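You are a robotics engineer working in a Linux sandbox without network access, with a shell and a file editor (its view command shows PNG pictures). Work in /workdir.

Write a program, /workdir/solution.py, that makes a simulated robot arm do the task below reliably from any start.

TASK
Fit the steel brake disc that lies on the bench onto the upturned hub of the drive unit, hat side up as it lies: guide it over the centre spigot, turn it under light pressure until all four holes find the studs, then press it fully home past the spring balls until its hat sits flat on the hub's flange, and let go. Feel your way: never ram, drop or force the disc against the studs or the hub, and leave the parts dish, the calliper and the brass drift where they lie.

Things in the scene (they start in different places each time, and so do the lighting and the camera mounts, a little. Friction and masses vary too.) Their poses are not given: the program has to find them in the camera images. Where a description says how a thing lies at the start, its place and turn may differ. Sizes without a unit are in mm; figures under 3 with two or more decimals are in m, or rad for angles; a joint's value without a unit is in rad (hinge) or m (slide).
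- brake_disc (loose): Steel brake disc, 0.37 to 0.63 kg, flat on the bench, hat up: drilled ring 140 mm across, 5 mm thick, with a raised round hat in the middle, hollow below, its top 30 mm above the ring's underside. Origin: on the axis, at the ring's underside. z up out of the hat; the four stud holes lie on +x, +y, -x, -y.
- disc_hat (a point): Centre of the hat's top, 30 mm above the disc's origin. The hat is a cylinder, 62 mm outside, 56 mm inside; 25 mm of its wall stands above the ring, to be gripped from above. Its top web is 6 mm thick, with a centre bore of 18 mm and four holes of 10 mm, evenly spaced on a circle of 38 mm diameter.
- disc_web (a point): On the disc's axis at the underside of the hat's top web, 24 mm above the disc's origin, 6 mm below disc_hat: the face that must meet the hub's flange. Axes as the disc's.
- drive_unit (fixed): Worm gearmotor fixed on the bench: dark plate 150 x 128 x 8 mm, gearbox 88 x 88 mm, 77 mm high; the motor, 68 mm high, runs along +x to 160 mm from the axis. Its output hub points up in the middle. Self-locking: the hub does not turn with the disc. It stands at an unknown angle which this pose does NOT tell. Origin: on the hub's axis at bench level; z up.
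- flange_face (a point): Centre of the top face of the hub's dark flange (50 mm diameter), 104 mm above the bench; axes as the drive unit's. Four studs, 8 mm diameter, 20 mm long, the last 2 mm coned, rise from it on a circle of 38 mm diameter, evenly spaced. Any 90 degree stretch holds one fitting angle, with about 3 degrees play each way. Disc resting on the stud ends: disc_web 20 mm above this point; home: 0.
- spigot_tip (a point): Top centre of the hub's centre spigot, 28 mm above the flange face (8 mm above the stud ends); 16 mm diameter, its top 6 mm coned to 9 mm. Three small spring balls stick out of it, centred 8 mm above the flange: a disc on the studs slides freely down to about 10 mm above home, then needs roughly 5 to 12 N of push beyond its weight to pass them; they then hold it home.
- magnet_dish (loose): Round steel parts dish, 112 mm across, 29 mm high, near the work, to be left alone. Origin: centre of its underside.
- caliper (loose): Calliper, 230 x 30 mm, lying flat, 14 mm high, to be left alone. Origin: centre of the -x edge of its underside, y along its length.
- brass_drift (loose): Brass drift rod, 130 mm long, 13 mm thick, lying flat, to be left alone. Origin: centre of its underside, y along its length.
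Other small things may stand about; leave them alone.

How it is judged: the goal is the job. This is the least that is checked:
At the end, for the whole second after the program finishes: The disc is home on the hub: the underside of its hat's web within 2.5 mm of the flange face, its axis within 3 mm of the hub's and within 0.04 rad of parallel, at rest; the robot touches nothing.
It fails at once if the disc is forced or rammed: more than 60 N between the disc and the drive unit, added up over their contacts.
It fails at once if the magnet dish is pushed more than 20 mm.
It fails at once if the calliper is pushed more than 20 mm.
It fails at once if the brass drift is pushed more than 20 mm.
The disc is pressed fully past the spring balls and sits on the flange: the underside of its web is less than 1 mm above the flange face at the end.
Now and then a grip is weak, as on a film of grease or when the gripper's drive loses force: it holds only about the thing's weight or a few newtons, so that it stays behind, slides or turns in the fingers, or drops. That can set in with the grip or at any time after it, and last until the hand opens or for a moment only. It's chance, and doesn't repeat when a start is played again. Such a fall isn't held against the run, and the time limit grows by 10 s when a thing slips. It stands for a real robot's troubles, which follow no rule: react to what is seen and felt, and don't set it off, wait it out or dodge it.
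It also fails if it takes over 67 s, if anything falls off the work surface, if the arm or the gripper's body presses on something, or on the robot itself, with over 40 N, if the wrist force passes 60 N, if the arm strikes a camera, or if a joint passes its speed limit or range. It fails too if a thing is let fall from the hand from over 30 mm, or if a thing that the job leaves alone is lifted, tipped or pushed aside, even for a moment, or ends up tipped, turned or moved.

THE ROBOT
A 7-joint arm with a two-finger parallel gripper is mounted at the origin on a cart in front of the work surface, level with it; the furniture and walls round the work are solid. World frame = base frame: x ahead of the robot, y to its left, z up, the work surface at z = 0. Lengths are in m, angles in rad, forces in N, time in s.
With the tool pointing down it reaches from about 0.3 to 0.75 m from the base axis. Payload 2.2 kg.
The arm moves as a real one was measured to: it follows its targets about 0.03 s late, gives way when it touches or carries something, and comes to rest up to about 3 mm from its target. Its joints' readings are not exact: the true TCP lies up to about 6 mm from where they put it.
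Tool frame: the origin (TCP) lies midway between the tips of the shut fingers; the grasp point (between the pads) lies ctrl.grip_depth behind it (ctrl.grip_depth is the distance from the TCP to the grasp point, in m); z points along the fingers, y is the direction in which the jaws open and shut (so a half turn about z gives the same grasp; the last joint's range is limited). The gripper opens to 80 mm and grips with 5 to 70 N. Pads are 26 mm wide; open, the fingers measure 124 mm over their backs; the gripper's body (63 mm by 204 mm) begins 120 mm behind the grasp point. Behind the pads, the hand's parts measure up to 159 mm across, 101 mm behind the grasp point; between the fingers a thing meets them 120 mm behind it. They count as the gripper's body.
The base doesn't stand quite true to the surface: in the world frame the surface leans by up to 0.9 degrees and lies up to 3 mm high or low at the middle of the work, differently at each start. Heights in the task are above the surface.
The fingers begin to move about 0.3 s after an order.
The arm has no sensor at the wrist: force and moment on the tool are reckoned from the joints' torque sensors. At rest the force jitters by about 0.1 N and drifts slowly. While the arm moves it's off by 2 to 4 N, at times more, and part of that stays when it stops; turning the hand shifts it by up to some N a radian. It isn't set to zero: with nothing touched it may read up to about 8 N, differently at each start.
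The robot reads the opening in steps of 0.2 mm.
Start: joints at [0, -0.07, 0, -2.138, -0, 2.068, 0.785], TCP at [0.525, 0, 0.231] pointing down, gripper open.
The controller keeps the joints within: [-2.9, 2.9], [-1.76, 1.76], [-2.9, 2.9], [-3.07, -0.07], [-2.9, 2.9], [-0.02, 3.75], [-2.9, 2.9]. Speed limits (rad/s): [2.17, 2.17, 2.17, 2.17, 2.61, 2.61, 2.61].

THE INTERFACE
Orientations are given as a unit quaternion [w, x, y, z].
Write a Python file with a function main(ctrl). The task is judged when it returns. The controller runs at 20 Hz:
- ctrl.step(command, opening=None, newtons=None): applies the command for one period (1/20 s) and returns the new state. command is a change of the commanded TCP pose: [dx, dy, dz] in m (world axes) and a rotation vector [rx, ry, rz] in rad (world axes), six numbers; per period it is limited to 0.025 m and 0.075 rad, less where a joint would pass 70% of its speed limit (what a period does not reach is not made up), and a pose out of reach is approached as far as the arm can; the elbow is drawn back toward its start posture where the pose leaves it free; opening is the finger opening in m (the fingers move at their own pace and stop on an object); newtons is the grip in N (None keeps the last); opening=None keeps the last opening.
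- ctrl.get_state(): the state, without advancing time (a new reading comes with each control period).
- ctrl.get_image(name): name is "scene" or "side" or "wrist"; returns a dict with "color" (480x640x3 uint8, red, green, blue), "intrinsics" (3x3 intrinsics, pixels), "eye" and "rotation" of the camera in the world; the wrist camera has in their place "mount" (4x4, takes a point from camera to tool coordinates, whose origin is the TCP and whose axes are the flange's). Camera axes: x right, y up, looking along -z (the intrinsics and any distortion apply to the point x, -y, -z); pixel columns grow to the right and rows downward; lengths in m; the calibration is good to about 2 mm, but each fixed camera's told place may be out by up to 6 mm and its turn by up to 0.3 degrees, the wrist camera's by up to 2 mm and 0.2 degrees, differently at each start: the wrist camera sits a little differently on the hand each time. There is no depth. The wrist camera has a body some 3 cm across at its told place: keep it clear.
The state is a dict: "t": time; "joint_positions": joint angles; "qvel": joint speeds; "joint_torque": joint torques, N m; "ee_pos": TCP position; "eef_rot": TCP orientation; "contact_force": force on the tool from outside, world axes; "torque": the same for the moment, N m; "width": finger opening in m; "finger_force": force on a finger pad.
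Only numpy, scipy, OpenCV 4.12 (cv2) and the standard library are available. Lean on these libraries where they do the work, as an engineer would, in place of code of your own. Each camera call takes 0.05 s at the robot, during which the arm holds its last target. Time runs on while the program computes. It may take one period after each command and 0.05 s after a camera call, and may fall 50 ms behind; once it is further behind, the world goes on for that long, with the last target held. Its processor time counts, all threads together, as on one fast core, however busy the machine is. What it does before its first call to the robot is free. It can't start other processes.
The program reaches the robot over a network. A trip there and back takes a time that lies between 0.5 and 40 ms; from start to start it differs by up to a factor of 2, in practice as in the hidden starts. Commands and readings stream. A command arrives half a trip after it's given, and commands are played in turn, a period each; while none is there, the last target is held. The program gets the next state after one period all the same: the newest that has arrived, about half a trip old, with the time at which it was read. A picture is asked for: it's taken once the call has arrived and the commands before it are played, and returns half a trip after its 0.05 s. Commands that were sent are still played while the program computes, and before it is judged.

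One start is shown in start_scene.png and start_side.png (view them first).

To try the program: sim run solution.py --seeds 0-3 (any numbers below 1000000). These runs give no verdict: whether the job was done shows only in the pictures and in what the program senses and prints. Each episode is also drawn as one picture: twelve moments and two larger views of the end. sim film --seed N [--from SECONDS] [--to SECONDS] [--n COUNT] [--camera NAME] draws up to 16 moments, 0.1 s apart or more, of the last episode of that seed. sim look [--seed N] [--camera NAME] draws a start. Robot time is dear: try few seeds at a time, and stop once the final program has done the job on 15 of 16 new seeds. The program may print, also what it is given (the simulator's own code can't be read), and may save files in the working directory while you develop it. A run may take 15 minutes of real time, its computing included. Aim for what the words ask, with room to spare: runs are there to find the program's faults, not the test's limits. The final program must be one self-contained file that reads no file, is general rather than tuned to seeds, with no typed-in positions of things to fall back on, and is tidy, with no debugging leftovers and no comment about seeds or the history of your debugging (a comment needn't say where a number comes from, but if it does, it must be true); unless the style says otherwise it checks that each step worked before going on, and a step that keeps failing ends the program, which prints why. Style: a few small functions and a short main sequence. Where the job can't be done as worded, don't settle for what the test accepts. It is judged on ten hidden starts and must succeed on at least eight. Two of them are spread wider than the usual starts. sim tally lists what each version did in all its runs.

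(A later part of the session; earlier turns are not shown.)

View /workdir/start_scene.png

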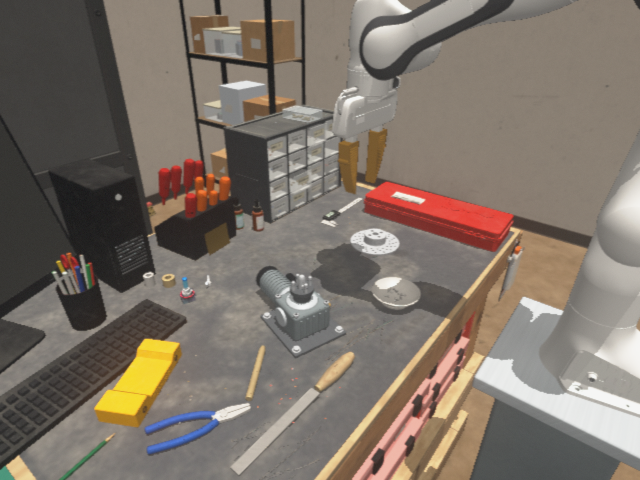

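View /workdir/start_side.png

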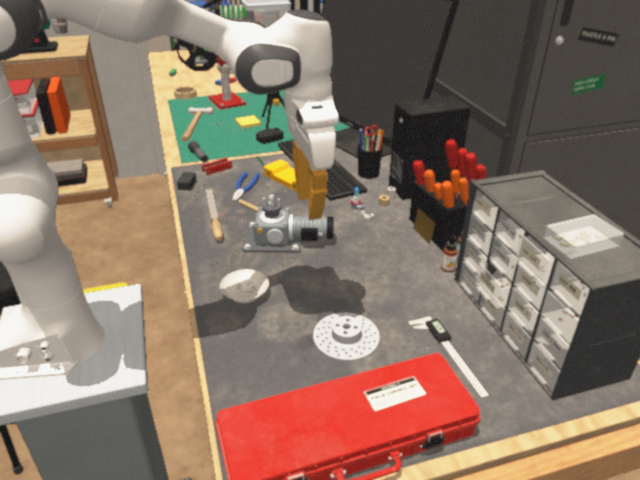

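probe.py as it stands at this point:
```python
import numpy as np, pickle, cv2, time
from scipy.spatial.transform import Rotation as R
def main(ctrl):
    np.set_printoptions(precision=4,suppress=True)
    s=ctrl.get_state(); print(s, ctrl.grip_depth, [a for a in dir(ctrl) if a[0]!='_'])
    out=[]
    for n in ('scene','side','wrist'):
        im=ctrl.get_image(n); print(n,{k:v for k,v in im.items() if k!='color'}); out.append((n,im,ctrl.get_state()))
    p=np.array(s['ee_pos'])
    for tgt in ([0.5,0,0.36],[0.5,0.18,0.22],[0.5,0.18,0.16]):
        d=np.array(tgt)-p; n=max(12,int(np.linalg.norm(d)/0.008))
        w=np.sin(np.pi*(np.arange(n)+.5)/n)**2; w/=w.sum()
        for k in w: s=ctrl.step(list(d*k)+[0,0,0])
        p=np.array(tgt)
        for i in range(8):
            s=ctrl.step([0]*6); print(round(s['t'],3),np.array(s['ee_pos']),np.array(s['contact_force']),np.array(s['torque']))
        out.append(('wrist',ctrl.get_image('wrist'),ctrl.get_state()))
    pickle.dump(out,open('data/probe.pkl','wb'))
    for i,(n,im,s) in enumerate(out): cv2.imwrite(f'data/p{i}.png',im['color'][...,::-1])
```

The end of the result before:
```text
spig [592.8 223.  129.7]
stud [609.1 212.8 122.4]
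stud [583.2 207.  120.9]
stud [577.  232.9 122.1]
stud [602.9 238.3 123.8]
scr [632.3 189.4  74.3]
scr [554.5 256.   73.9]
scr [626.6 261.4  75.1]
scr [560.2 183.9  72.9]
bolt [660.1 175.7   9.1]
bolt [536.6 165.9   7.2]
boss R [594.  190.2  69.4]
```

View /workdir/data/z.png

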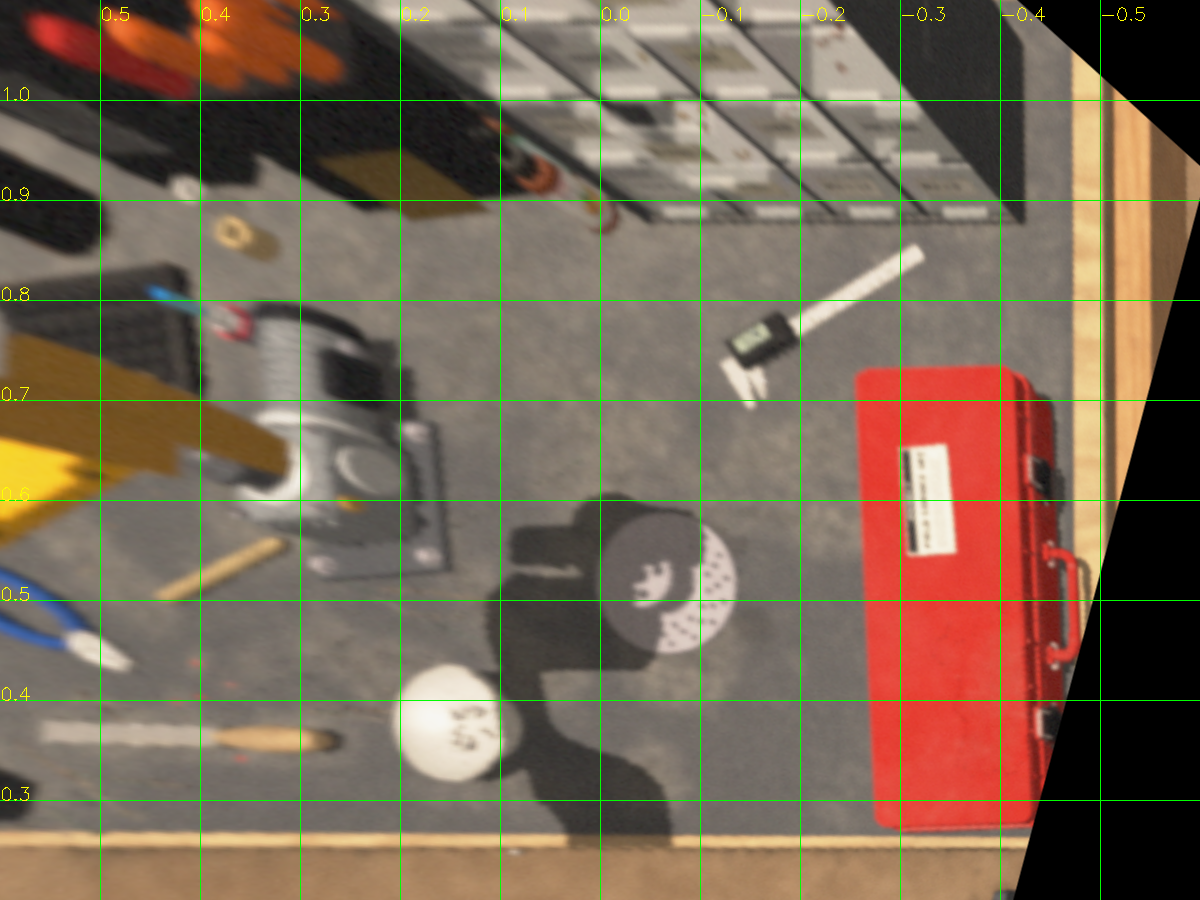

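```bash
cd /workdir; cat > vis.py <<'E'
from collections import namedtuple

import cv2
import numpy as np
from scipy.optimize import least_squares
from scipy.spatial.transform import Rotation

cv2.setNumThreads(1)
UP = np.array([0.0, 0.0, 1.0])
QUARTER = np.pi / 2

# Heights above each part's origin, in m.
RING_TOP, WEB, HAT_TOP = 0.005, 0.024, 0.030
FLANGE, STUD_END, SPIGOT_TIP = 0.104, 0.124, 0.132

# Each part is modelled as level circles, on its axis or in fours round it (offset > 0).
# sign is +1 where the inside is brighter than the outside, -1 where it is darker.
Circle = namedtuple("Circle", "offset z radius sign weight")
DISC = [Circle(0, RING_TOP, 0.070, 1, 3), Circle(0, HAT_TOP, 0.009, -1, 1), Circle(0.019, HAT_TOP, 0.005, -1, 2)]
HUB = [Circle(0, FLANGE, 0.025, -1, 2), Circle(0, SPIGOT_TIP, 0.0045, 1, 1), Circle(0.019, STUD_END, 0.0028, 1, 2)]
GEARBOX_SCREWS = [Circle(0.051, 0.078, 0.0025, -1, 1)]

Pose = namedtuple("Pose", "pos rot")


def turn(angle):
    return Rotation.from_rotvec(angle * UP)


def tool_pose(state):
    return Pose(np.array(state["ee_pos"]), Rotation.from_quat(state["eef_rot"], scalar_first=True))


class View:
    """A wrist picture, with its projection from the world."""

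    def __init__(self, image, tool):
        hand = np.eye(4)
        hand[:3, :3], hand[:3, 3] = tool.rot.as_matrix(), tool.pos
        self.matrix = image["intrinsics"] @ np.diag([1, -1, -1]) @ np.linalg.inv(hand @ image["mount"])[:3]
        color = image["color"].astype(np.float32)
        self.gray = color.mean(axis=2) + 5
        fingers = (color[..., 0] > 1.9 * color[..., 2] + 5).astype(np.uint8)
        self.clear = 1 - cv2.dilate(fingers, np.ones((7, 7), np.uint8)).astype(np.float32)

    def project(self, points):
        pixels = points @ self.matrix[:, :3].T + self.matrix[:, 3]
        return pixels[..., :2] / pixels[..., 2:]

    def edges_on_plane(self, z, corner, cell, size):
        """Brightness gradient, saturating at unit length, on a grid in the level plane at height z."""
        to_pixels = self.matrix @ np.array([[cell, 0, corner[0]], [0, cell, corner[1]], [0, 0, z], [0, 0, 1]])
        gray, clear = (cv2.warpPerspective(a, to_pixels, size, flags=cv2.WARP_INVERSE_MAP | cv2.INTER_LINEAR)
                       for a in (np.log(self.gray), self.clear))
        gx, gy = cv2.Sobel(gray, -1, 1, 0, scale=1 / 8), cv2.Sobel(gray, -1, 0, 1, scale=1 / 8)
        gain = cv2.erode(clear, None) / np.sqrt(gx * gx + gy * gy + 0.03 ** 2)
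        return gx * gain, gy * gain


def circle_votes(view, circle, base, corner, cell, size):
    """For each grid cell, how well the picture's edges agree with the circle centred there (up to 1)."""
    radius = circle.radius / cell
    y, x = np.mgrid[-int(radius) - 2:int(radius) + 3, -int(radius) - 2:int(radius) + 3]
    dist = np.hypot(x, y) + 1e-6
    band = np.exp(-(dist - radius) ** 2)
    band *= -circle.sign / band.sum() / dist
    gx, gy = view.edges_on_plane(base + circle.z, corner, cell, size)
    return cv2.filter2D(gx, -1, band * x) + cv2.filter2D(gy, -1, band * y)


def search(view, model, base, centre, reach, cell=0.0013):
    """Best level pose of a model standing at height base within reach of centre, and its score."""
    corner, n = np.asarray(centre[:2]) - reach, int(2 * reach / cell)
    angles = np.arange(0, QUARTER, QUARTER / 18)
    total, turns = 0, []
    for circle in model:
        votes = circle_votes(view, circle, base, corner, cell, (n, n))
        if circle.offset:
            pad = int(circle.offset / cell) + 1
            votes = np.pad(votes, pad)
            spokes = angles[:, None] + QUARTER * np.arange(4)
            shifts = pad + np.rint(circle.offset / cell * np.stack([np.cos(spokes), np.sin(spokes)], -1)).astype(int)
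            turns.append(np.array([sum(votes[j:j + n, i:i + n] for i, j in four) / 4 for four in shifts]))
            votes = turns[-1].max(axis=0)
        total = total + circle.weight * votes
    j, i = np.unravel_index(np.argmax(total), total.shape)
    pose = Pose(np.array([*(corner + cell * np.array([i, j])), base]), turn(angles[np.argmax(turns[0][:, j, i])]))
    return pose, total[j, i] / sum(circle.weight for circle in model)


def outline(model):
    """Points on a model's circles, their directions toward the darker side, and their circles' numbers."""
    points, normals, owners = [], [], []
    for number, circle in enumerate(model):
        angles = np.linspace(0, 2 * np.pi, int(np.clip(circle.radius * 3000, 16, 120)), endpoint=False)
        radial = np.c_[np.cos(angles), np.sin(angles), 0 * angles]
        for k in range(4 if circle.offset else 1):
            points.append(turn(k * QUARTER).apply([circle.offset, 0, circle.z]) + circle.radius * radial)
            normals.append(circle.sign * radial)
            owners += [number] * len(radial)
    return np.vstack(points), np.vstack(normals), np.array(owners)


def nearest_edges(view, points, normals, window):
    """Search across each model point for the strongest edge: its pixel, the direction, and whether there is one."""
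    pixels = view.project(points)
    across = view.project(points + 1e-4 * normals) - pixels
    tangent = view.project(points + 1e-4 * np.cross(normals, UP)) - pixels
    across -= tangent * (np.sum(across * tangent, 1) / np.sum(tangent * tangent, 1))[:, None]
    across /= np.linalg.norm(across, axis=1, keepdims=True)
    steps = np.arange(-window - 1, window + 1.01, 0.25)
    rays = (pixels[:, None] + steps[:, None] * across[:, None]).astype(np.float32)
    gray, clear = (cv2.remap(a, rays, None, cv2.INTER_LINEAR) for a in (view.gray, view.clear))
    fall = gray[:, :-8] - gray[:, 8:]
    best, rows = fall.argmax(axis=1), np.arange(len(fall))
    visible = clear.min(axis=1) > 0.99
    found = visible & (best > 0) & (best < fall.shape[1] - 1) & (fall[rows, best] > 0.06 * gray[rows, best])
    return pixels + steps[best + 4, None] * across, across, found, visible


def refine(view, model, pose, tilt_sigma, windows=(6, 3, 2)):
    """Fit a model to the edges near pose. Returns the pose and, for each circle, the share of it that was matched."""
    points, normals, owners = outline(model)
    middle = points.mean(axis=0)
    anchor, guess = pose.pos + pose.rot.apply(middle), pose.rot

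    def placed(x):
        rot = Rotation.from_rotvec(x[3:]) * guess
        return Pose(anchor + x[:3] - rot.apply(middle), rot)

    def gaps(x):
        pos, rot = placed(x)
        return np.sum((view.project(pos + rot.apply(points)) - edges) * across, axis=1)

    x = np.zeros(6)
    for window in windows:
        pos, rot = placed(x)
        edges, across, found, visible = nearest_edges(view, pos + rot.apply(points), rot.apply(normals), window)
        x = least_squares(lambda x: np.r_[gaps(x)[found], x[:3] / 0.02, x[3:5] / tilt_sigma, x[5]], x, loss="soft_l1",
                          f_scale=0.4, x_scale=[1e-3] * 3 + [1e-2] * 3, xtol=1e-3, ftol=1e-3, max_nfev=12).x
    matched = found & (np.abs(gaps(x)) < 1.0)
    return placed(x), np.bincount(owners, matched) / np.maximum(np.bincount(owners, visible), np.bincount(owners) / 2)
E
cat > tv.py <<'E'
import pickle,time,sys
from vis import *
np.set_printoptions(precision=2,suppress=True)
D=pickle.load(open('data/probe.pkl','rb'))
for n,im,s in D[2:]:
    v=View(im,tool_pose(s))
    for nm,m,m2 in (('disc',DISC,DISC),('hub',HUB+GEARBOX_SCREWS,HUB)):
        t=time.process_time(); p,sc=search(v,m,0,(0.55,0),0.4); t1=time.process_time()
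        q,f=refine(v,m2,p,0.002); t2=time.process_time()
        print(nm,p.pos*1000,round(sc,2),'|',q.pos*1000,np.degrees(q.rot.as_rotvec()),f,round(t1-t,2),round(t2-t1,3))
E
OMP_NUM_THREADS=1 python3 tv.py
```

```text
disc [512.7 -63.3   0. ] 0.78 | [511.71 -63.85  -6.34] [ 0.04 -0.02 12.04] [0.96 0.77 0.89] 0.12 0.012
hub [614.1 136.9   0. ] 0.34 | [614.   141.    -6.74] [-0.01 -0.   77.04] [0.25 0.12 0.25] 0.11 0.009
disc [512.7 -63.3   0. ] 0.94 | [511.31 -63.74  -7.19] [ 0.01 -0.01 11.92] [1.   0.92 0.95] 0.11 0.008
hub [592.  221.4   0. ] 0.71 | [592.75 223.44  -3.43] [-0.06  0.02 58.14] [0.55 1.   1.  ] 0.09 0.009
disc [512.7 -62.    0. ] 0.87 | [512.49 -65.89  -7.11] [ 0.03 -0.11 11.83] [1. 1. 1.] 0.1 0.01
hub [593.3 222.7   0. ] 0.78 | [593.86 223.26  -5.47] [-0.04  0.02 58.  ] [0.72 1.   1.  ] 0.08 0.01
disc [514. -62.   0.] 0.58 | [512.73 -65.64  -6.43] [-0.02 -0.18 11.77] [1.   1.   0.98] 0.1 0.009
hub [593.3 221.4   0. ] 0.74 | [593.78 222.82  -4.58] [-0.25  0.15 58.18] [0.69 1.   1.  ] 0.08 0.008
```

```bash
cd /workdir; cat > act.py <<'E'


class Failure(Exception):
    """A step did not work; the message says why."""


DOWN = Rotation.from_rotvec([np.pi, 0, 0])
OPEN, GRIP = 0.08, 60


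class Arm:
    """Keeps track of the commanded pose and the newest state."""

    def __init__(self, ctrl):
        self.ctrl, self.state = ctrl, ctrl.get_state()
        self.target = self.pose

    @property
    def pose(self):
        return tool_pose(self.state)

    @property
    def force(self):
        return np.array(self.state["contact_force"])

    def step(self, shift=(0, 0, 0), spin=(0, 0, 0), **hand):
        self.state = self.ctrl.step([*shift, *spin], **hand)
        self.target = Pose(self.target.pos + shift, Rotation.from_rotvec(spin) * self.target.rot)

    def rest(self, periods):
        """Hold still; returns the mean force over the later half of the wait."""
        forces = []
        for _ in range(periods):
            self.step()
            forces.append(self.force)
        return np.mean(forces[periods // 2:], axis=0)

    def move(self, goal, speed=0.25, stop=lambda: False):
        """Glide to goal at a mean speed; returns False if stop() cut the move short."""
        shift, spin = goal.pos - self.target.pos, (goal.rot * self.target.rot.inv()).as_rotvec()
        length = np.linalg.norm(shift)
        periods = int(20 * max(length / speed, 2 * np.sqrt(length), np.linalg.norm(spin) / 0.7)) + 2
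        for share in np.diff(0.5 - 0.5 * np.cos(np.linspace(0, np.pi, periods + 1))):
            self.step(share * shift, share * spin)
            if stop():
                return False
        return True

    def trim(self, goal):
        """Take up what the arm, hanging free, falls short of goal."""
        self.rest(4)
        pose = self.pose
        self.move(Pose(self.target.pos + goal.pos - pose.pos, goal.rot * pose.rot.inv() * self.target.rot))

    def look(self):
        self.rest(6)
        image = self.ctrl.get_image("wrist")
        self.state = self.ctrl.get_state()
        return View(image, self.pose)


def yaw(rot):
    x = rot.apply([1, 0, 0])
    return np.arctan2(x[1], x[0])


def misfit(disc, hub):
    return (yaw(hub.rot) - yaw(disc.rot) + QUARTER / 2) % QUARTER - QUARTER / 2

def fmt(p): return f"{(p.pos*1000).round(1)} {np.degrees(p.rot.as_rotvec()).round(1)}"

def main(ctrl):
    arm = Arm(ctrl)
    arm.move(Pose(np.array([0.45, 0.03, 0.38]), DOWN))
    v = arm.look()
    hub, sh = search(v, HUB + GEARBOX_SCREWS, 0, (0.55, 0.03), 0.4)
    disc, sd = search(v, DISC, 0, (0.55, 0.03), 0.4)
    print(fmt(hub), sh, fmt(disc), sd)
    for off in ([-0.06,0,0.16],[0,0,0.16]):
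        arm.move(Pose(hub.pos + off, DOWN))
        v = arm.look()
        hub, sh = search(v, HUB, hub.pos[2], hub.pos, 0.06, 0.0006)
        hub, f = refine(v, HUB, hub, 0.002)
        print('hub', fmt(hub), sh, f)
    rot = turn(-misfit(disc, hub)) * DOWN
    arm.move(Pose(disc.pos + 0.16 * UP, rot))
    arm.move(Pose(disc.pos + 0.07 * UP, rot))
    v = arm.look()
    disc, sd = search(v, DISC, hub.pos[2], disc.pos, 0.11, 0.001)
    disc, f = refine(v, DISC, disc, 0.05)
    print('disc', fmt(disc), sd, f)
    arm.move(Pose(disc.pos + 0.04 * UP, rot))
    z = arm.rest(4)
    goal = Pose(disc.pos + 0.009 * UP, rot)
    print(arm.move(goal, 0.04, lambda: arm.force[2] - z[2] > 8))
    arm.trim(goal)
    arm.step(opening=0.04, newtons=GRIP)
    arm.rest(16)
    def inhand():
        v = arm.look()
        p = arm.pose
        d, f = refine(v, DISC, Pose(p.pos + p.rot.apply(rel.pos), p.rot * rel.rot), 0.05)
        r = Pose(p.rot.inv().apply(d.pos - p.pos), p.rot.inv() * d.rot)
        print('inhand', (r.pos*1000).round(1), np.degrees((DOWN*r.rot).as_rotvec()).round(1), f, arm.state['width'], arm.force.round(1))
        return r
    p = arm.pose
    rel = Pose(p.rot.inv().apply(disc.pos - p.pos), p.rot.inv() * disc.rot)
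    rel = inhand()
    arm.move(Pose(disc.pos + 0.165 * UP, rot))
    rel = inhand()
    arm.move(Pose(hub.pos + 0.165 * UP, DOWN))
    rel = inhand()
    rot = turn(misfit(Pose(0, DOWN * rel.rot), hub)) * DOWN
    home = hub.pos + FLANGE * UP - rot.apply(rel.pos + rel.rot.apply(WEB * UP))
    g = Pose(home + 0.036 * UP, rot)
    arm.move(g, 0.06)
    arm.trim(g)
    z = arm.rest(8)
    for i in range(120):
        f = arm.force - z
        print(round(arm.state['t'],2), ((arm.target.pos-home)*1000).round(1), ((arm.pose.pos-home)*1000).round(1), f.round(1), np.round(arm.state['torque'],2))
        if f[2] > 25 or np.hypot(*f[:2]) > 15: break
        arm.step([0,0,-0.0006])
    for i in range(6):
        arm.step()
        print(round(arm.state['t'],2), ((arm.target.pos-home)*1000).round(1), ((arm.pose.pos-home)*1000).round(1), (arm.force-z).round(1))
    rel = inhand()
    arm.move(Pose(arm.pose.pos, rot))
    arm.step(opening=OPEN); arm.rest(14)
    arm.move(Pose(hub.pos + 0.16 * UP, DOWN))
    v = arm.look()
    d, f = refine(v, DISC, Pose(hub.pos + 0.08*UP, hub.rot), 0.05)
    print('end', fmt(d), f)
E
cat > wrap.py <<'E'

_main = main
def main(ctrl):
    import pickle, zlib
    log = dict(steps=[], images=[])
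    class C:
        grip_depth = ctrl.grip_depth
        def get_state(s): return ctrl.get_state()
        def step(s, c, **k):
            st = ctrl.step(c, **k); log['steps'].append((c, k, st)); return st
        def get_image(s, n):
            im = ctrl.get_image(n); log['images'].append((n, im, ctrl.get_state())); return im
    try: _main(C())
    finally:
        name = 'data/log_%08x.pkl' % zlib.crc32(log['images'][0][1]['color'].tobytes())
        pickle.dump(log, open(name, 'wb')); print(name)
E
cat vis.py act.py wrap.py > dbg.py; sim run dbg.py --seeds 14
```

```text
seed 14: ran (21.01 s, 0.3 s of it while the program computed)
  peaks (forces smoothed over 0.04 s; joint_speed as a share of its limit): {'wrist_N': 20.87, 'joint_speed': 0.38}
  printed:
    [538.7  21.3   0. ] [ 0.  0. 35.] 0.8019347 [ 419.1 -185.4    0. ] [ 0.  0. 20.] 0.9817279
    hub [539.1  21.   -5.5] [ 0.   0.1 33.7] 0.8526098 [0.97333333 1.         0.515625  ]
    hub [539.5  20.3  -3.4] [-0.  -0.  31.5] 0.79002935 [0.74666667 0.5625     0.640625  ]
    disc [ 418.6 -185.5   -2.1] [-0.1 -0.2 18.8] 0.8935106 [0.89908257 1.         0.984375  ]
    True
    inhand [0.1 0.  9. ] [-0.2 -0.  30.4] [0.96590909 0.76923077 0.828125  ] 0.058794 [-0.1  0.7  2.4]
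    inhand [ 0.1 -0.   9.1] [-0.1 -0.1 30.5] [0.73563218 0.84615385 0.71875   ] 0.058794 [ 0.5  1.7 -6.2]
    inhand [ 0.1 -0.1  9.4] [-0.1  0.1 30.4] [0.85057471 0.84615385 0.8125    ] 0.058794 [ 1.4  1.2 -7.2]
    13.01 [ 1.1 -0.  39.4] [ 0.6 -0.3 36.3] [-0.1  0.1 -0.1] [-0.12  0.07 -0.15]
    13.06 [ 1.1 -0.  38.8] [ 0.6 -0.3 36.3] [0.1 0.1 0.1] [-0.12  0.03 -0.14]
    13.11 [ 1.1 -0.  38.2] [ 0.5 -0.4 36.1] [0.2 0.2 0.3] [-0.12  0.01 -0.16]
    13.16 [ 1.1 -0.  37.6] [ 0.2 -0.4 35.8] [0.4 0.1 0.5] [-0.1   0.05 -0.18]
    13.21 [ 1.1 -0.  37. ] [-0.2 -0.5 35.2] [0.1 0.2 0.7] [-0.09  0.09 -0.18]
    13.26 [ 1.1 -0.  36.4] [-0.5 -0.5 34.5] [0.1 0.5 0.6] [-0.09  0.11 -0.19]
    13.31 [ 1.1 -0.  35.8] [-0.4 -0.5 33.8] [-0.1  0.1  1.1] [-0.02  0.08 -0.15]
    13.36 [ 1.1 -0.  35.2] [-0.2 -0.5 33.1] [-0.2  0.4  1.2] [-0.03  0.05 -0.12]
    13.41 [ 1.1 -0.  34.6] [-0.1 -0.5 32.5] [-0.5  0.4  1.2] [-0.01  0.05 -0.12]
    13.46 [ 1.1 -0.  34. ] [-0.1 -0.6 31.9] [-0.2  0.   1.1] [-0.    0.06 -0.12]
    13.51 [ 1.1 -0.  33.4] [-0.2 -0.6 31.3] [-0.4 -0.2  1.1] [-0.    0.05 -0.1 ]
    13.56 [ 1.1 -0.  32.8] [-0.2 -0.6 30.8] [-0.6 -0.3  1.1] [ 0.    0.06 -0.08]
    13.61 [ 1.1 -0.  32.2] [-0.2 -0.6 30.2] [-0.5 -0.6  1.4] [ 0.04  0.06 -0.08]
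    13.66 [ 1.1 -0.  31.6] [-0.2 -0.6 29.7] [-0.5 -0.6  1.6] [ 0.06  0.05 -0.08]
    13.71 [ 1.1 -0.  31. ] [-0.2 -0.6 29. ] [ 0.2 -0.8  1.4] [ 0.05  0.09 -0.14]
    13.76 [ 1.1 -0.  30.4] [-0.2 -0.7 28.4] [ 0.2 -0.7  1.5] [ 0.07  0.09 -0.15]
    13.81 [ 1.1 -0.  29.8] [-0.2 -0.7 27.8] [-0.2 -0.4  1.3] [ 0.02  0.06 -0.11]
    13.86 [ 1.1 -0.  29.2] [-0.2 -0.7 27.2] [-0.3 -0.4  1.2] [ 0.01  0.06 -0.1 ]
    13.91 [ 1.1 -0.  28.6] [-0.2 -0.7 26.6] [-0.2 -0.6  1.5] [ 0.03  0.07 -0.11]
    13.96 [ 1.1 -0.  28. ] [-0.2 -0.7 26. ] [-0.1 -0.5  1.6] [ 0.06  0.08 -0.12]
    14.01 [ 1.1 -0.  27.4] [-0.2 -0.7 25.4] [ 0.4 -0.6  1.7] [ 0.06  0.1  -0.16]
    14.06 [ 1.1 -0.  26.8] [-0.2 -0.7 24.8] [ 0.5 -0.6  1.4] [ 0.03  0.1  -0.17]
    14.11 [ 1.1 -0.  26.2] [-0.2 -0.8 24.2] [ 0.6 -0.5  1.3] [ 0.03  0.1  -0.19]
    14.16 [ 1.1 -0.  25.6] [-0.2 -0.8 23.6] [ 0.8 -0.3  1.2] [ 0.01  0.1  -0.2 ]
    14.21 [ 1.1 -0.  25. ] [-0.2 -0.8 23. ] [ 0.4 -0.1  1. ] [-0.02  0.08 -0.18]
    14.26 [ 1.1 -0.  24.4] [-0.2 -0.8 22.4] [0.2 0.  0.9] [-0.04  0.06 -0.16]
    14.31 [ 1.1 -0.  23.8] [-0.2 -0.8 21.8] [ 0.9 -0.3  1.1] [ 0.    0.1  -0.21]
    14.36 [ 1.1 -0.  23.2] [-0.2 -0.8 21.2] [ 1.1 -0.2  0.9] [-0.01  0.12 -0.23]
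    14.41 [ 1.1 -0.  22.6] [-0.2 -0.8 20.6] [ 1.3 -0.2  0.8] [-0.04  0.12 -0.27]
    14.46 [ 1.1 -0.  22. ] [-0.2 -0.8 20. ] [ 0.9 -0.3  0.6] [-0.05  0.09 -0.22]
    14.51 [ 1.1 -0.  21.4] [-0.2 -0.8 19.4] [0.8 0.  0.4] [-0.08  0.09 -0.22]
    14.56 [ 1.1 -0.  20.8] [-0.2 -0.8 18.8] [ 0.7 -0.4  0.2] [-0.07  0.08 -0.2 ]
    14.61 [ 1.1 -0.  20.2] [-0.2 -0.7 18.3] [ 0.8 -0.   0.4] [ 0.03  0.05 -0.19]
    14.66 [ 1.1 -0.  19.6] [-0.1 -0.5 17.8] [ 1.1 -0.5  0.7] [ 0.04  0.07 -0.21]
    14.71 [ 1.1 -0.  19. ] [-0.2 -0.5 17.2] [ 0.6 -0.9  1.2] [ 0.07  0.09 -0.16]
    14.76 [ 1.1 -0.  18.4] [-0.2 -0.5 16.5] [ 0.9 -0.5  0.7] [ 0.13  0.09 -0.19]
    14.81 [ 1.1 -0.  17.8] [-0.2 -0.5 15.9] [ 0.6 -0.8  0.5] [ 0.07  0.07 -0.16]
    14.86 [ 1.1 -0.  17.2] [-0.2 -0.5 15.2] [ 0.7 -0.6  0.7] [ 0.1   0.09 -0.18]
    14.91 [ 1.1 -0.  16.6] [-0.2 -0.5 14.6] [ 0.8 -0.6  0.9] [ 0.12  0.1  -0.18]
    14.96 [ 1.1 -0.  16. ] [-0.2 -0.5 14.1] [ 0.6 -0.9  1.2] [ 0.14  0.11 -0.16]
    15.01 [ 1.1 -0.  15.4] [-0.2 -0.5 13.5] [ 0.7 -1.   1.4] [ 0.16  0.09 -0.15]
    15.06 [ 1.1 -0.  14.8] [-0.2 -0.5 12.9] [ 0.7 -1.2  1.3] [ 0.16  0.09 -0.15]
    15.11 [ 1.1 -0.  14.2] [-0.2 -0.5 12.3] [ 0.7 -1.4  1.5] [ 0.19  0.1  -0.14]
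    15.16 [ 1.1 -0.  13.6] [-0.2 -0.5 11.7] [ 0.7 -1.3  1.7] [ 0.21  0.12 -0.17]
    15.21 [ 1.1 -0.  13. ] [-0.2 -0.5 11.1] [ 0.4 -1.4  1.6] [ 0.21  0.11 -0.11]
    15.26 [ 1.1 -0.  12.4] [-0.1 -0.4 10.6] [ 0.6 -0.9  2.6] [ 0.31  0.15 -0.16]
    15.31 [ 1.1 -0.  11.8] [ 0.  -0.2 10.4] [ 0.4 -1.1  3.1] [ 0.28  0.23 -0.14]
    15.36 [ 1.1 -0.  11.2] [-0.  -0.1 10.2] [ 0.3 -1.   3.8] [ 0.29  0.27 -0.16]
    15.41 [ 1.1 -0.  10.6] [-0.  -0.1 10.2] [-0.1 -1.   4.7] [ 0.33  0.32 -0.15]
    15.46 [ 1.1 -0.  10. ] [-0.  -0.1 10. ] [-0.3 -0.8  5.9] [ 0.33  0.4  -0.16]
    15.51 [ 1.1 -0.   9.4] [-0.  -0.   9.9] [-0.6 -0.8  6.9] [ 0.34  0.49 -0.16]
    15.56 [ 1.1 -0.   8.8] [-0.  -0.   9.8] [-0.8 -1.   8. ] [ 0.36  0.59 -0.17]
    15.61 [ 1.1 -0.   8.2] [-0.  -0.   9.7] [-1.2 -0.9  9. ] [ 0.37  0.66 -0.14]
    15.66 [ 1.1 -0.   7.6] [-0.   0.   9.6] [-1.4 -1.   9.8] [ 0.37  0.69 -0.13]
    15.71 [ 1.1 -0.   7. ] [0.1 0.  9.4] [-1.2 -1.2  9.8] [ 0.35  0.65 -0.12]
    15.76 [ 1.1 -0.   6.4] [ 0.1 -0.   8.9] [-0.8 -1.2  8.8] [ 0.36  0.53 -0.14]
    15.81 [ 1.1 -0.   5.8] [ 0.1 -0.1  7.7] [-0.5 -0.3  6.7] [ 0.34  0.3  -0.13]
    15.86 [ 1.1 -0.   5.2] [-0.  -0.1  5.9] [-0.7 -0.1  5.1] [ 0.29  0.21 -0.08]
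    15.91 [ 1.1 -0.   4.6] [-0.1 -0.2  3.9] [-0.1  0.1  1.2] [ 0.14 -0.03 -0.09]
    15.96 [ 1.1 -0.   4. ] [-0.   0.   1.9] [ 0.2  1.4 -0.1] [ 0.55 -0.13 -0.09]
    16.01 [ 1.1 -0.   3.4] [0.  0.1 0.4] [-4.5  0.7 16.5] [ 0.27  1.23 -0.08]
    16.06 [ 1.1 -0.   2.8] [ 0.3 -0.1  0.7] [-0.2  0.3  0.6] [-0.04 -0.07 -0.09]
    16.11 [ 1.1 -0.   2.2] [ 0.2 -0.4  0.5] [-0.5  0.9  2.4] [ 0.22  0.22 -0.14]
    16.16 [ 1.1 -0.   1.6] [ 0.2 -0.4  0.5] [-0.5  0.2  3.2] [-0.02  0.19 -0.13]
    16.21 [ 1.1 -0.   1. ] [ 0.2 -0.4  0.5] [-0.6  0.4  4.1] [ 0.07  0.27 -0.13]
    16.26 [ 1.1 -0.   0.4] [ 0.2 -0.4  0.5] [-1.2  0.1  5.6] [ 0.07  0.38 -0.14]
    16.31 [ 1.1 -0.  -0.2] [ 0.2 -0.4  0.4] [-1.3  0.   6.6] [ 0.06  0.49 -0.14]
    16.36 [ 1.1 -0.  -0.8] [ 0.2 -0.4  0.4] [-1.7  0.1  7.7] [ 0.06  0.57 -0.14]
    16.41 [ 1.1 -0.  -1.4] [ 0.2 -0.4  0.4] [-2.   0.   9.1] [ 0.08  0.66 -0.14]
    16.46 [ 1.1 -0.  -2. ] [ 0.2 -0.4  0.3] [-2.2 -0.1 10.2] [ 0.09  0.77 -0.13]
    16.51 [ 1.1 -0.  -2.6] [ 0.2 -0.4  0.3] [-2.7 -0.2 11.5] [ 0.09  0.87 -0.11]
    16.56 [ 1.1 -0.  -3.2] [ 0.2 -0.4  0.3] [-3.  -0.1 12.5] [ 0.1   0.94 -0.11]
    16.61 [ 1.1 -0.  -3.8] [ 0.2 -0.4  0.3] [-3.3 -0.1 13.7] [ 0.09  1.04 -0.12]
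    16.66 [ 1.1 -0.  -4.4] [ 0.2 -0.4  0.2] [-3.5 -0.  14.9] [ 0.08  1.13 -0.13]
    16.71 [ 1.1 -0.  -5. ] [ 0.2 -0.4  0.2] [-3.8  0.1 16.1] [ 0.09  1.22 -0.12]
    16.76 [ 1.1 -0.  -5.6] [ 0.2 -0.4  0.2] [-4.2 -0.2 17.4] [ 0.07  1.31 -0.13]
    16.81 [ 1.1 -0.  -6.2] [ 0.2 -0.4  0.2] [-4.6 -0.2 18.5] [ 0.08  1.42 -0.11]
    16.86 [ 1.1 -0.  -6.8] [ 0.2 -0.4  0.1] [-4.8 -0.1 19.7] [ 0.07  1.51 -0.11]
    16.91 [ 1.1 -0.  -7.4] [ 0.2 -0.4  0.1] [-5.1 -0.3 20.9] [ 0.08  1.62 -0.12]
    16.96 [ 1.1 -0.  -8. ] [ 0.2 -0.4  0.1] [-5.3 -0.3 22.2] [ 0.08  1.72 -0.13]
    17.01 [ 1.1 -0.  -8.6] [ 0.2 -0.4  0. ] [-5.7 -0.2 23.3] [ 0.07  1.81 -0.12]
    17.06 [ 1.1 -0.  -9.2] [ 0.2 -0.4  0. ] [-6.1 -0.2 24.5] [ 0.08  1.92 -0.13]
    17.11 [ 1.1 -0.  -9.8] [ 0.2 -0.4 -0. ] [-6.4 -0.2 25.7] [ 0.08  2.02 -0.11]
    17.16 [ 1.1 -0.  -9.8] [ 0.2 -0.4 -0. ] [-6.5 -0.2 25.9]
    17.21 [ 1.1 -0.  -9.8] [ 0.2 -0.4 -0. ] [-6.5 -0.3 26. ]
    17.26 [ 1.1 -0.  -9.8] [ 0.2 -0.4 -0. ] [-6.5 -0.2 26.1]
    17.31 [ 1.1 -0.  -9.8] [ 0.2 -0.4 -0. ] [-6.5 -0.3 26.1]
    17.36 [ 1.1 -0.  -9.8] [ 0.2 -0.4 -0. ] [-6.5 -0.2 26.1]
    17.41 [ 1.1 -0.  -9.8] [ 0.2 -0.4 -0. ] [-6.6 -0.2 26.2]
    inhand [-0.  -0.1  9.3] [-0.   0.3 30.7] [0.85227273 0.57692308 0.640625  ] 0.058794 [-5.7  1.5 20.2]
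    end [539.7  20.   76.6] [-0.1  0.3 31.3] [0.82727273 0.5        0.625     ]
    data/log_ff974e75.pkl
seed 14 drawn, picture: /workdir/pics/film_2_14.png
1 run
```

View /workdir/pics/film_2_14.png

```bash
cd /workdir; cat > show.py <<'E'
import pickle,sys,cv2,numpy as np
L=pickle.load(open(sys.argv[1],'rb'))
I=[im['color'][...,::-1] for n,im,s in L['images']]
if len(sys.argv)>2: I=[I[int(i)] for i in sys.argv[2:]]
while len(I)%3: I.append(I[0]*0)
cv2.imwrite('data/m.png',np.vstack([np.hstack(I[i:i+3]) for i in range(0,len(I),3)]))
E
python3 show.py data/log_ff974e75.pkl
```

View /workdir/data/m.png

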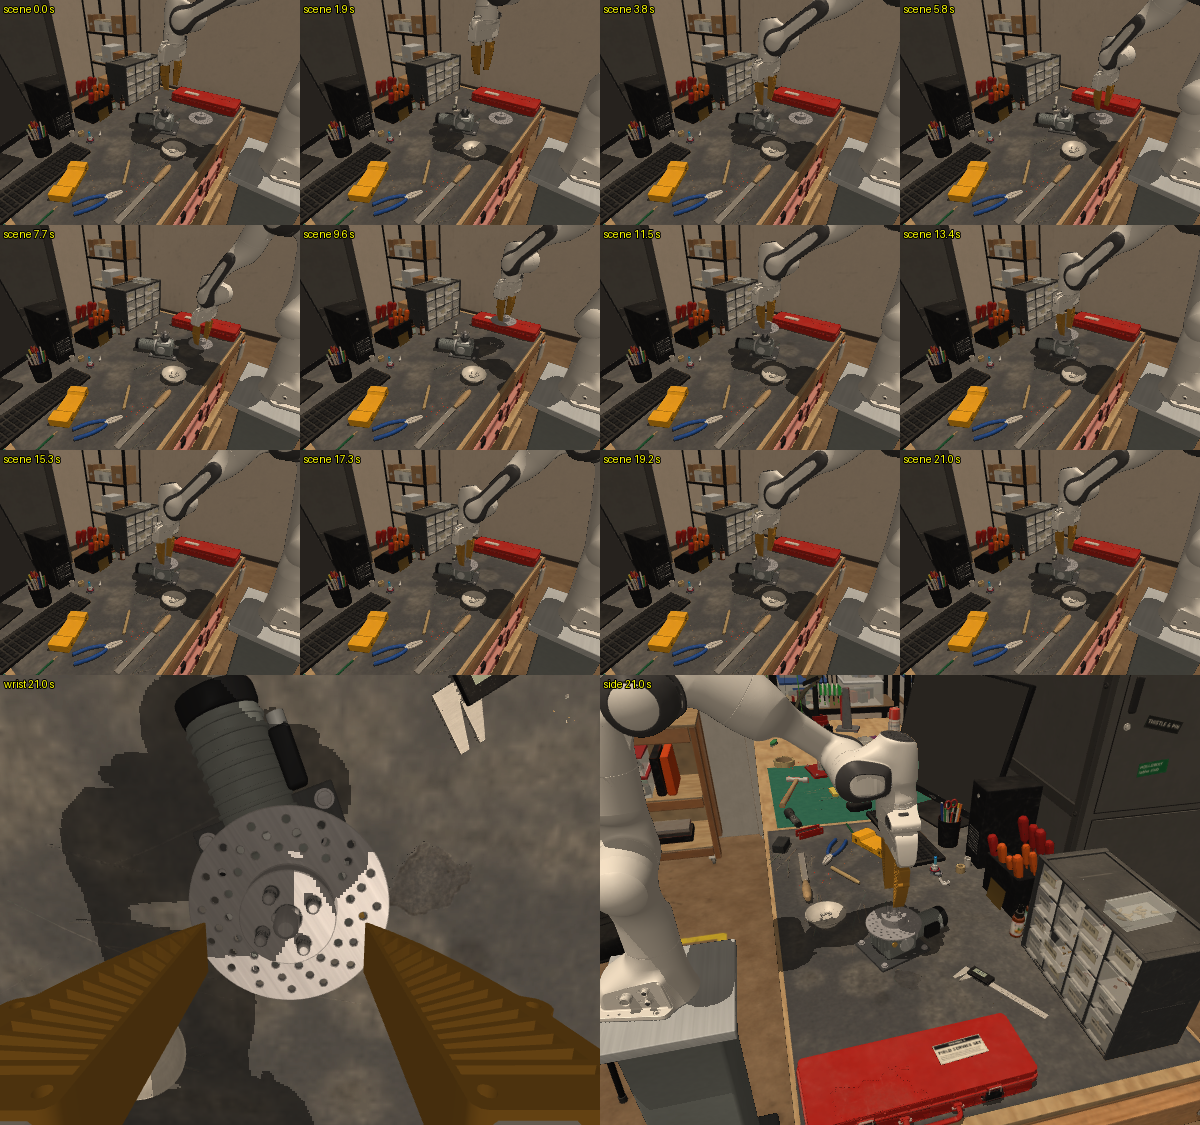

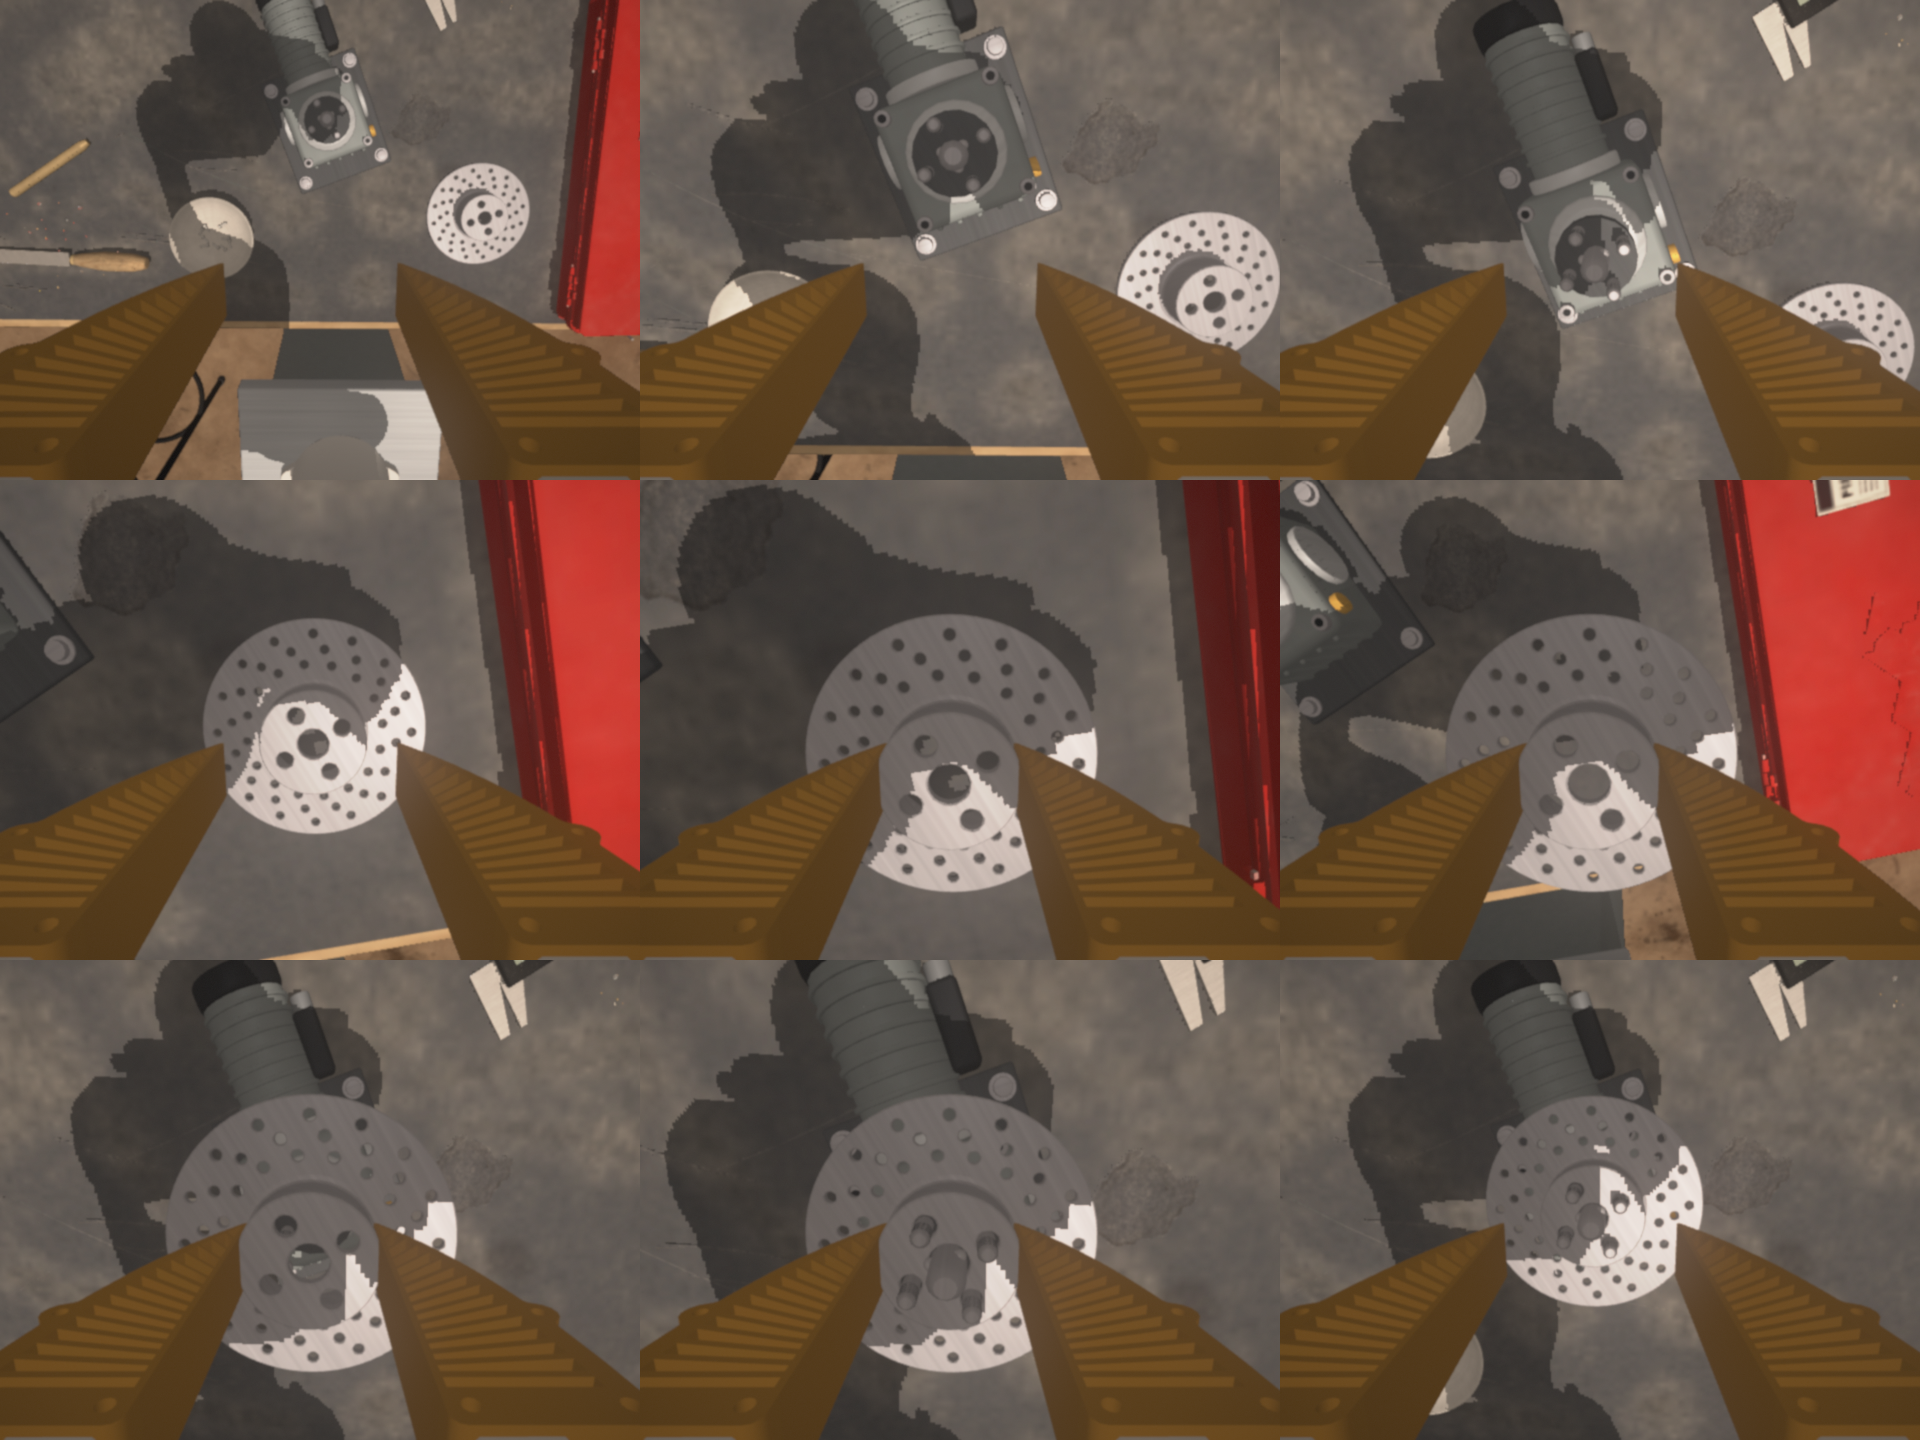

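```bash
cd /workdir; cat > ov.py <<'E'
import pickle,sys
from vis import *
np.set_printoptions(precision=2,suppress=True)
def overlay(im,v,model,p,half=70,k=5):
    c=v.project(p.pos+p.rot.apply([0,0,model[0].z])).astype(int); img=cv2.copyMakeBorder(im['color'][...,::-1],200,200,200,200,0)
    o=cv2.resize(img[c[1]+200-half:c[1]+200+half,c[0]+200-half:c[0]+200+half],None,fx=k,fy=k,interpolation=cv2.INTER_CUBIC)
    o=np.clip(o*(230/np.percentile(o,95)),0,255).astype(np.uint8)
    for u in v.project(p.pos+p.rot.apply(outline(model)[0])): cv2.circle(o,tuple(((u-c+half+.5)*k-.5).round().astype(int)),1,(0,255,0),-1)
    return o
if __name__=='__main__':
    L=pickle.load(open('data/log_ff974e75.pkl','rb')); D=pickle.load(open('data/probe.pkl','rb'))
    O=[]
    for n,im,s in [L['images'][1],L['images'][2],D[4],D[5]]:
        v=View(im,tool_pose(s)); p,_=search(v,HUB,-.003,(.55,.1),.25); p,f=refine(v,HUB,p,.002); O.append(overlay(im,v,HUB,p))
        g,_=search(v,GEARBOX_SCREWS,-.003,p.pos,.06,.0006); g,ff=refine(v,GEARBOX_SCREWS,g,.002); print(p.pos*1e3,g.pos*1e3,ff)
    cv2.imwrite('data/z.png',np.vstack([np.hstack(O[:2]),np.hstack(O[2:])]))
    for c,k,s in L['steps'][140:175]: print(round(s['t'],2),k,s['width'],s['finger_force'])
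E
python3 ov.py
```

View /workdir/data/z.png

```text
[539.13  21.05  -5.44] [539.31  20.71  -1.83] [0.98]
[539.5   20.36  -3.39] [540.12  20.08  -1.8 ] [1.]
[593.86 223.23  -5.39] [593.88 222.71  -2.54] [1.]
[593.77 222.81  -4.54] [593.88 222.9   -3.51] [1.]
7.56 {} 0.080543 0.0
7.61 {} 0.080543 0.0
7.66 {} 0.080543 0.0
7.71 {'opening': 0.04, 'newtons': 60} 0.080543 0.0
7.76 {} 0.080543 0.0
7.81 {} 0.080543 0.0
7.86 {} 0.080543 0.0
7.91 {} 0.080543 0.0
7.96 {} 0.080543 0.0
8.01 {} 0.078392 0.0
8.06 {} 0.074329 0.0
8.11 {} 0.069549 0.0
8.16 {} 0.06476900000000001 0.0
8.21 {} 0.059989 11.840074664888753
8.26 {} 0.058794 60.000100827310234
8.31 {} 0.058794 60.00095972092822
8.36 {} 0.058794 60.00286730239168
8.41 {} 0.058794 60.0044411374256
8.46 {} 0.058794 60.006160167977214
8.51 {} 0.058794 60.0075470097363
8.56 {} 0.058794 60.008543108124286
8.61 {} 0.058794 60.00942529644817
8.66 {} 0.058794 60.01040318515152
8.71 {} 0.058794 60.011361837387085
8.76 {} 0.058794 60.01224829349667
8.81 {} 0.058794 60.013258047401905
8.91 {} 0.058794 60.010021997150034
8.96 {} 0.058794 59.987263216171414
9.01 {} 0.058794 59.986220591235906
9.06 {} 0.058794 59.98566884547472
9.11 {} 0.058794 59.98572821030393
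9.16 {} 0.058794 59.98638239689171
9.21 {} 0.058794 59.98708264902234
9.26 {} 0.058794 59.98761575901881
9.31 {} 0.058794 59.987821192480624
```

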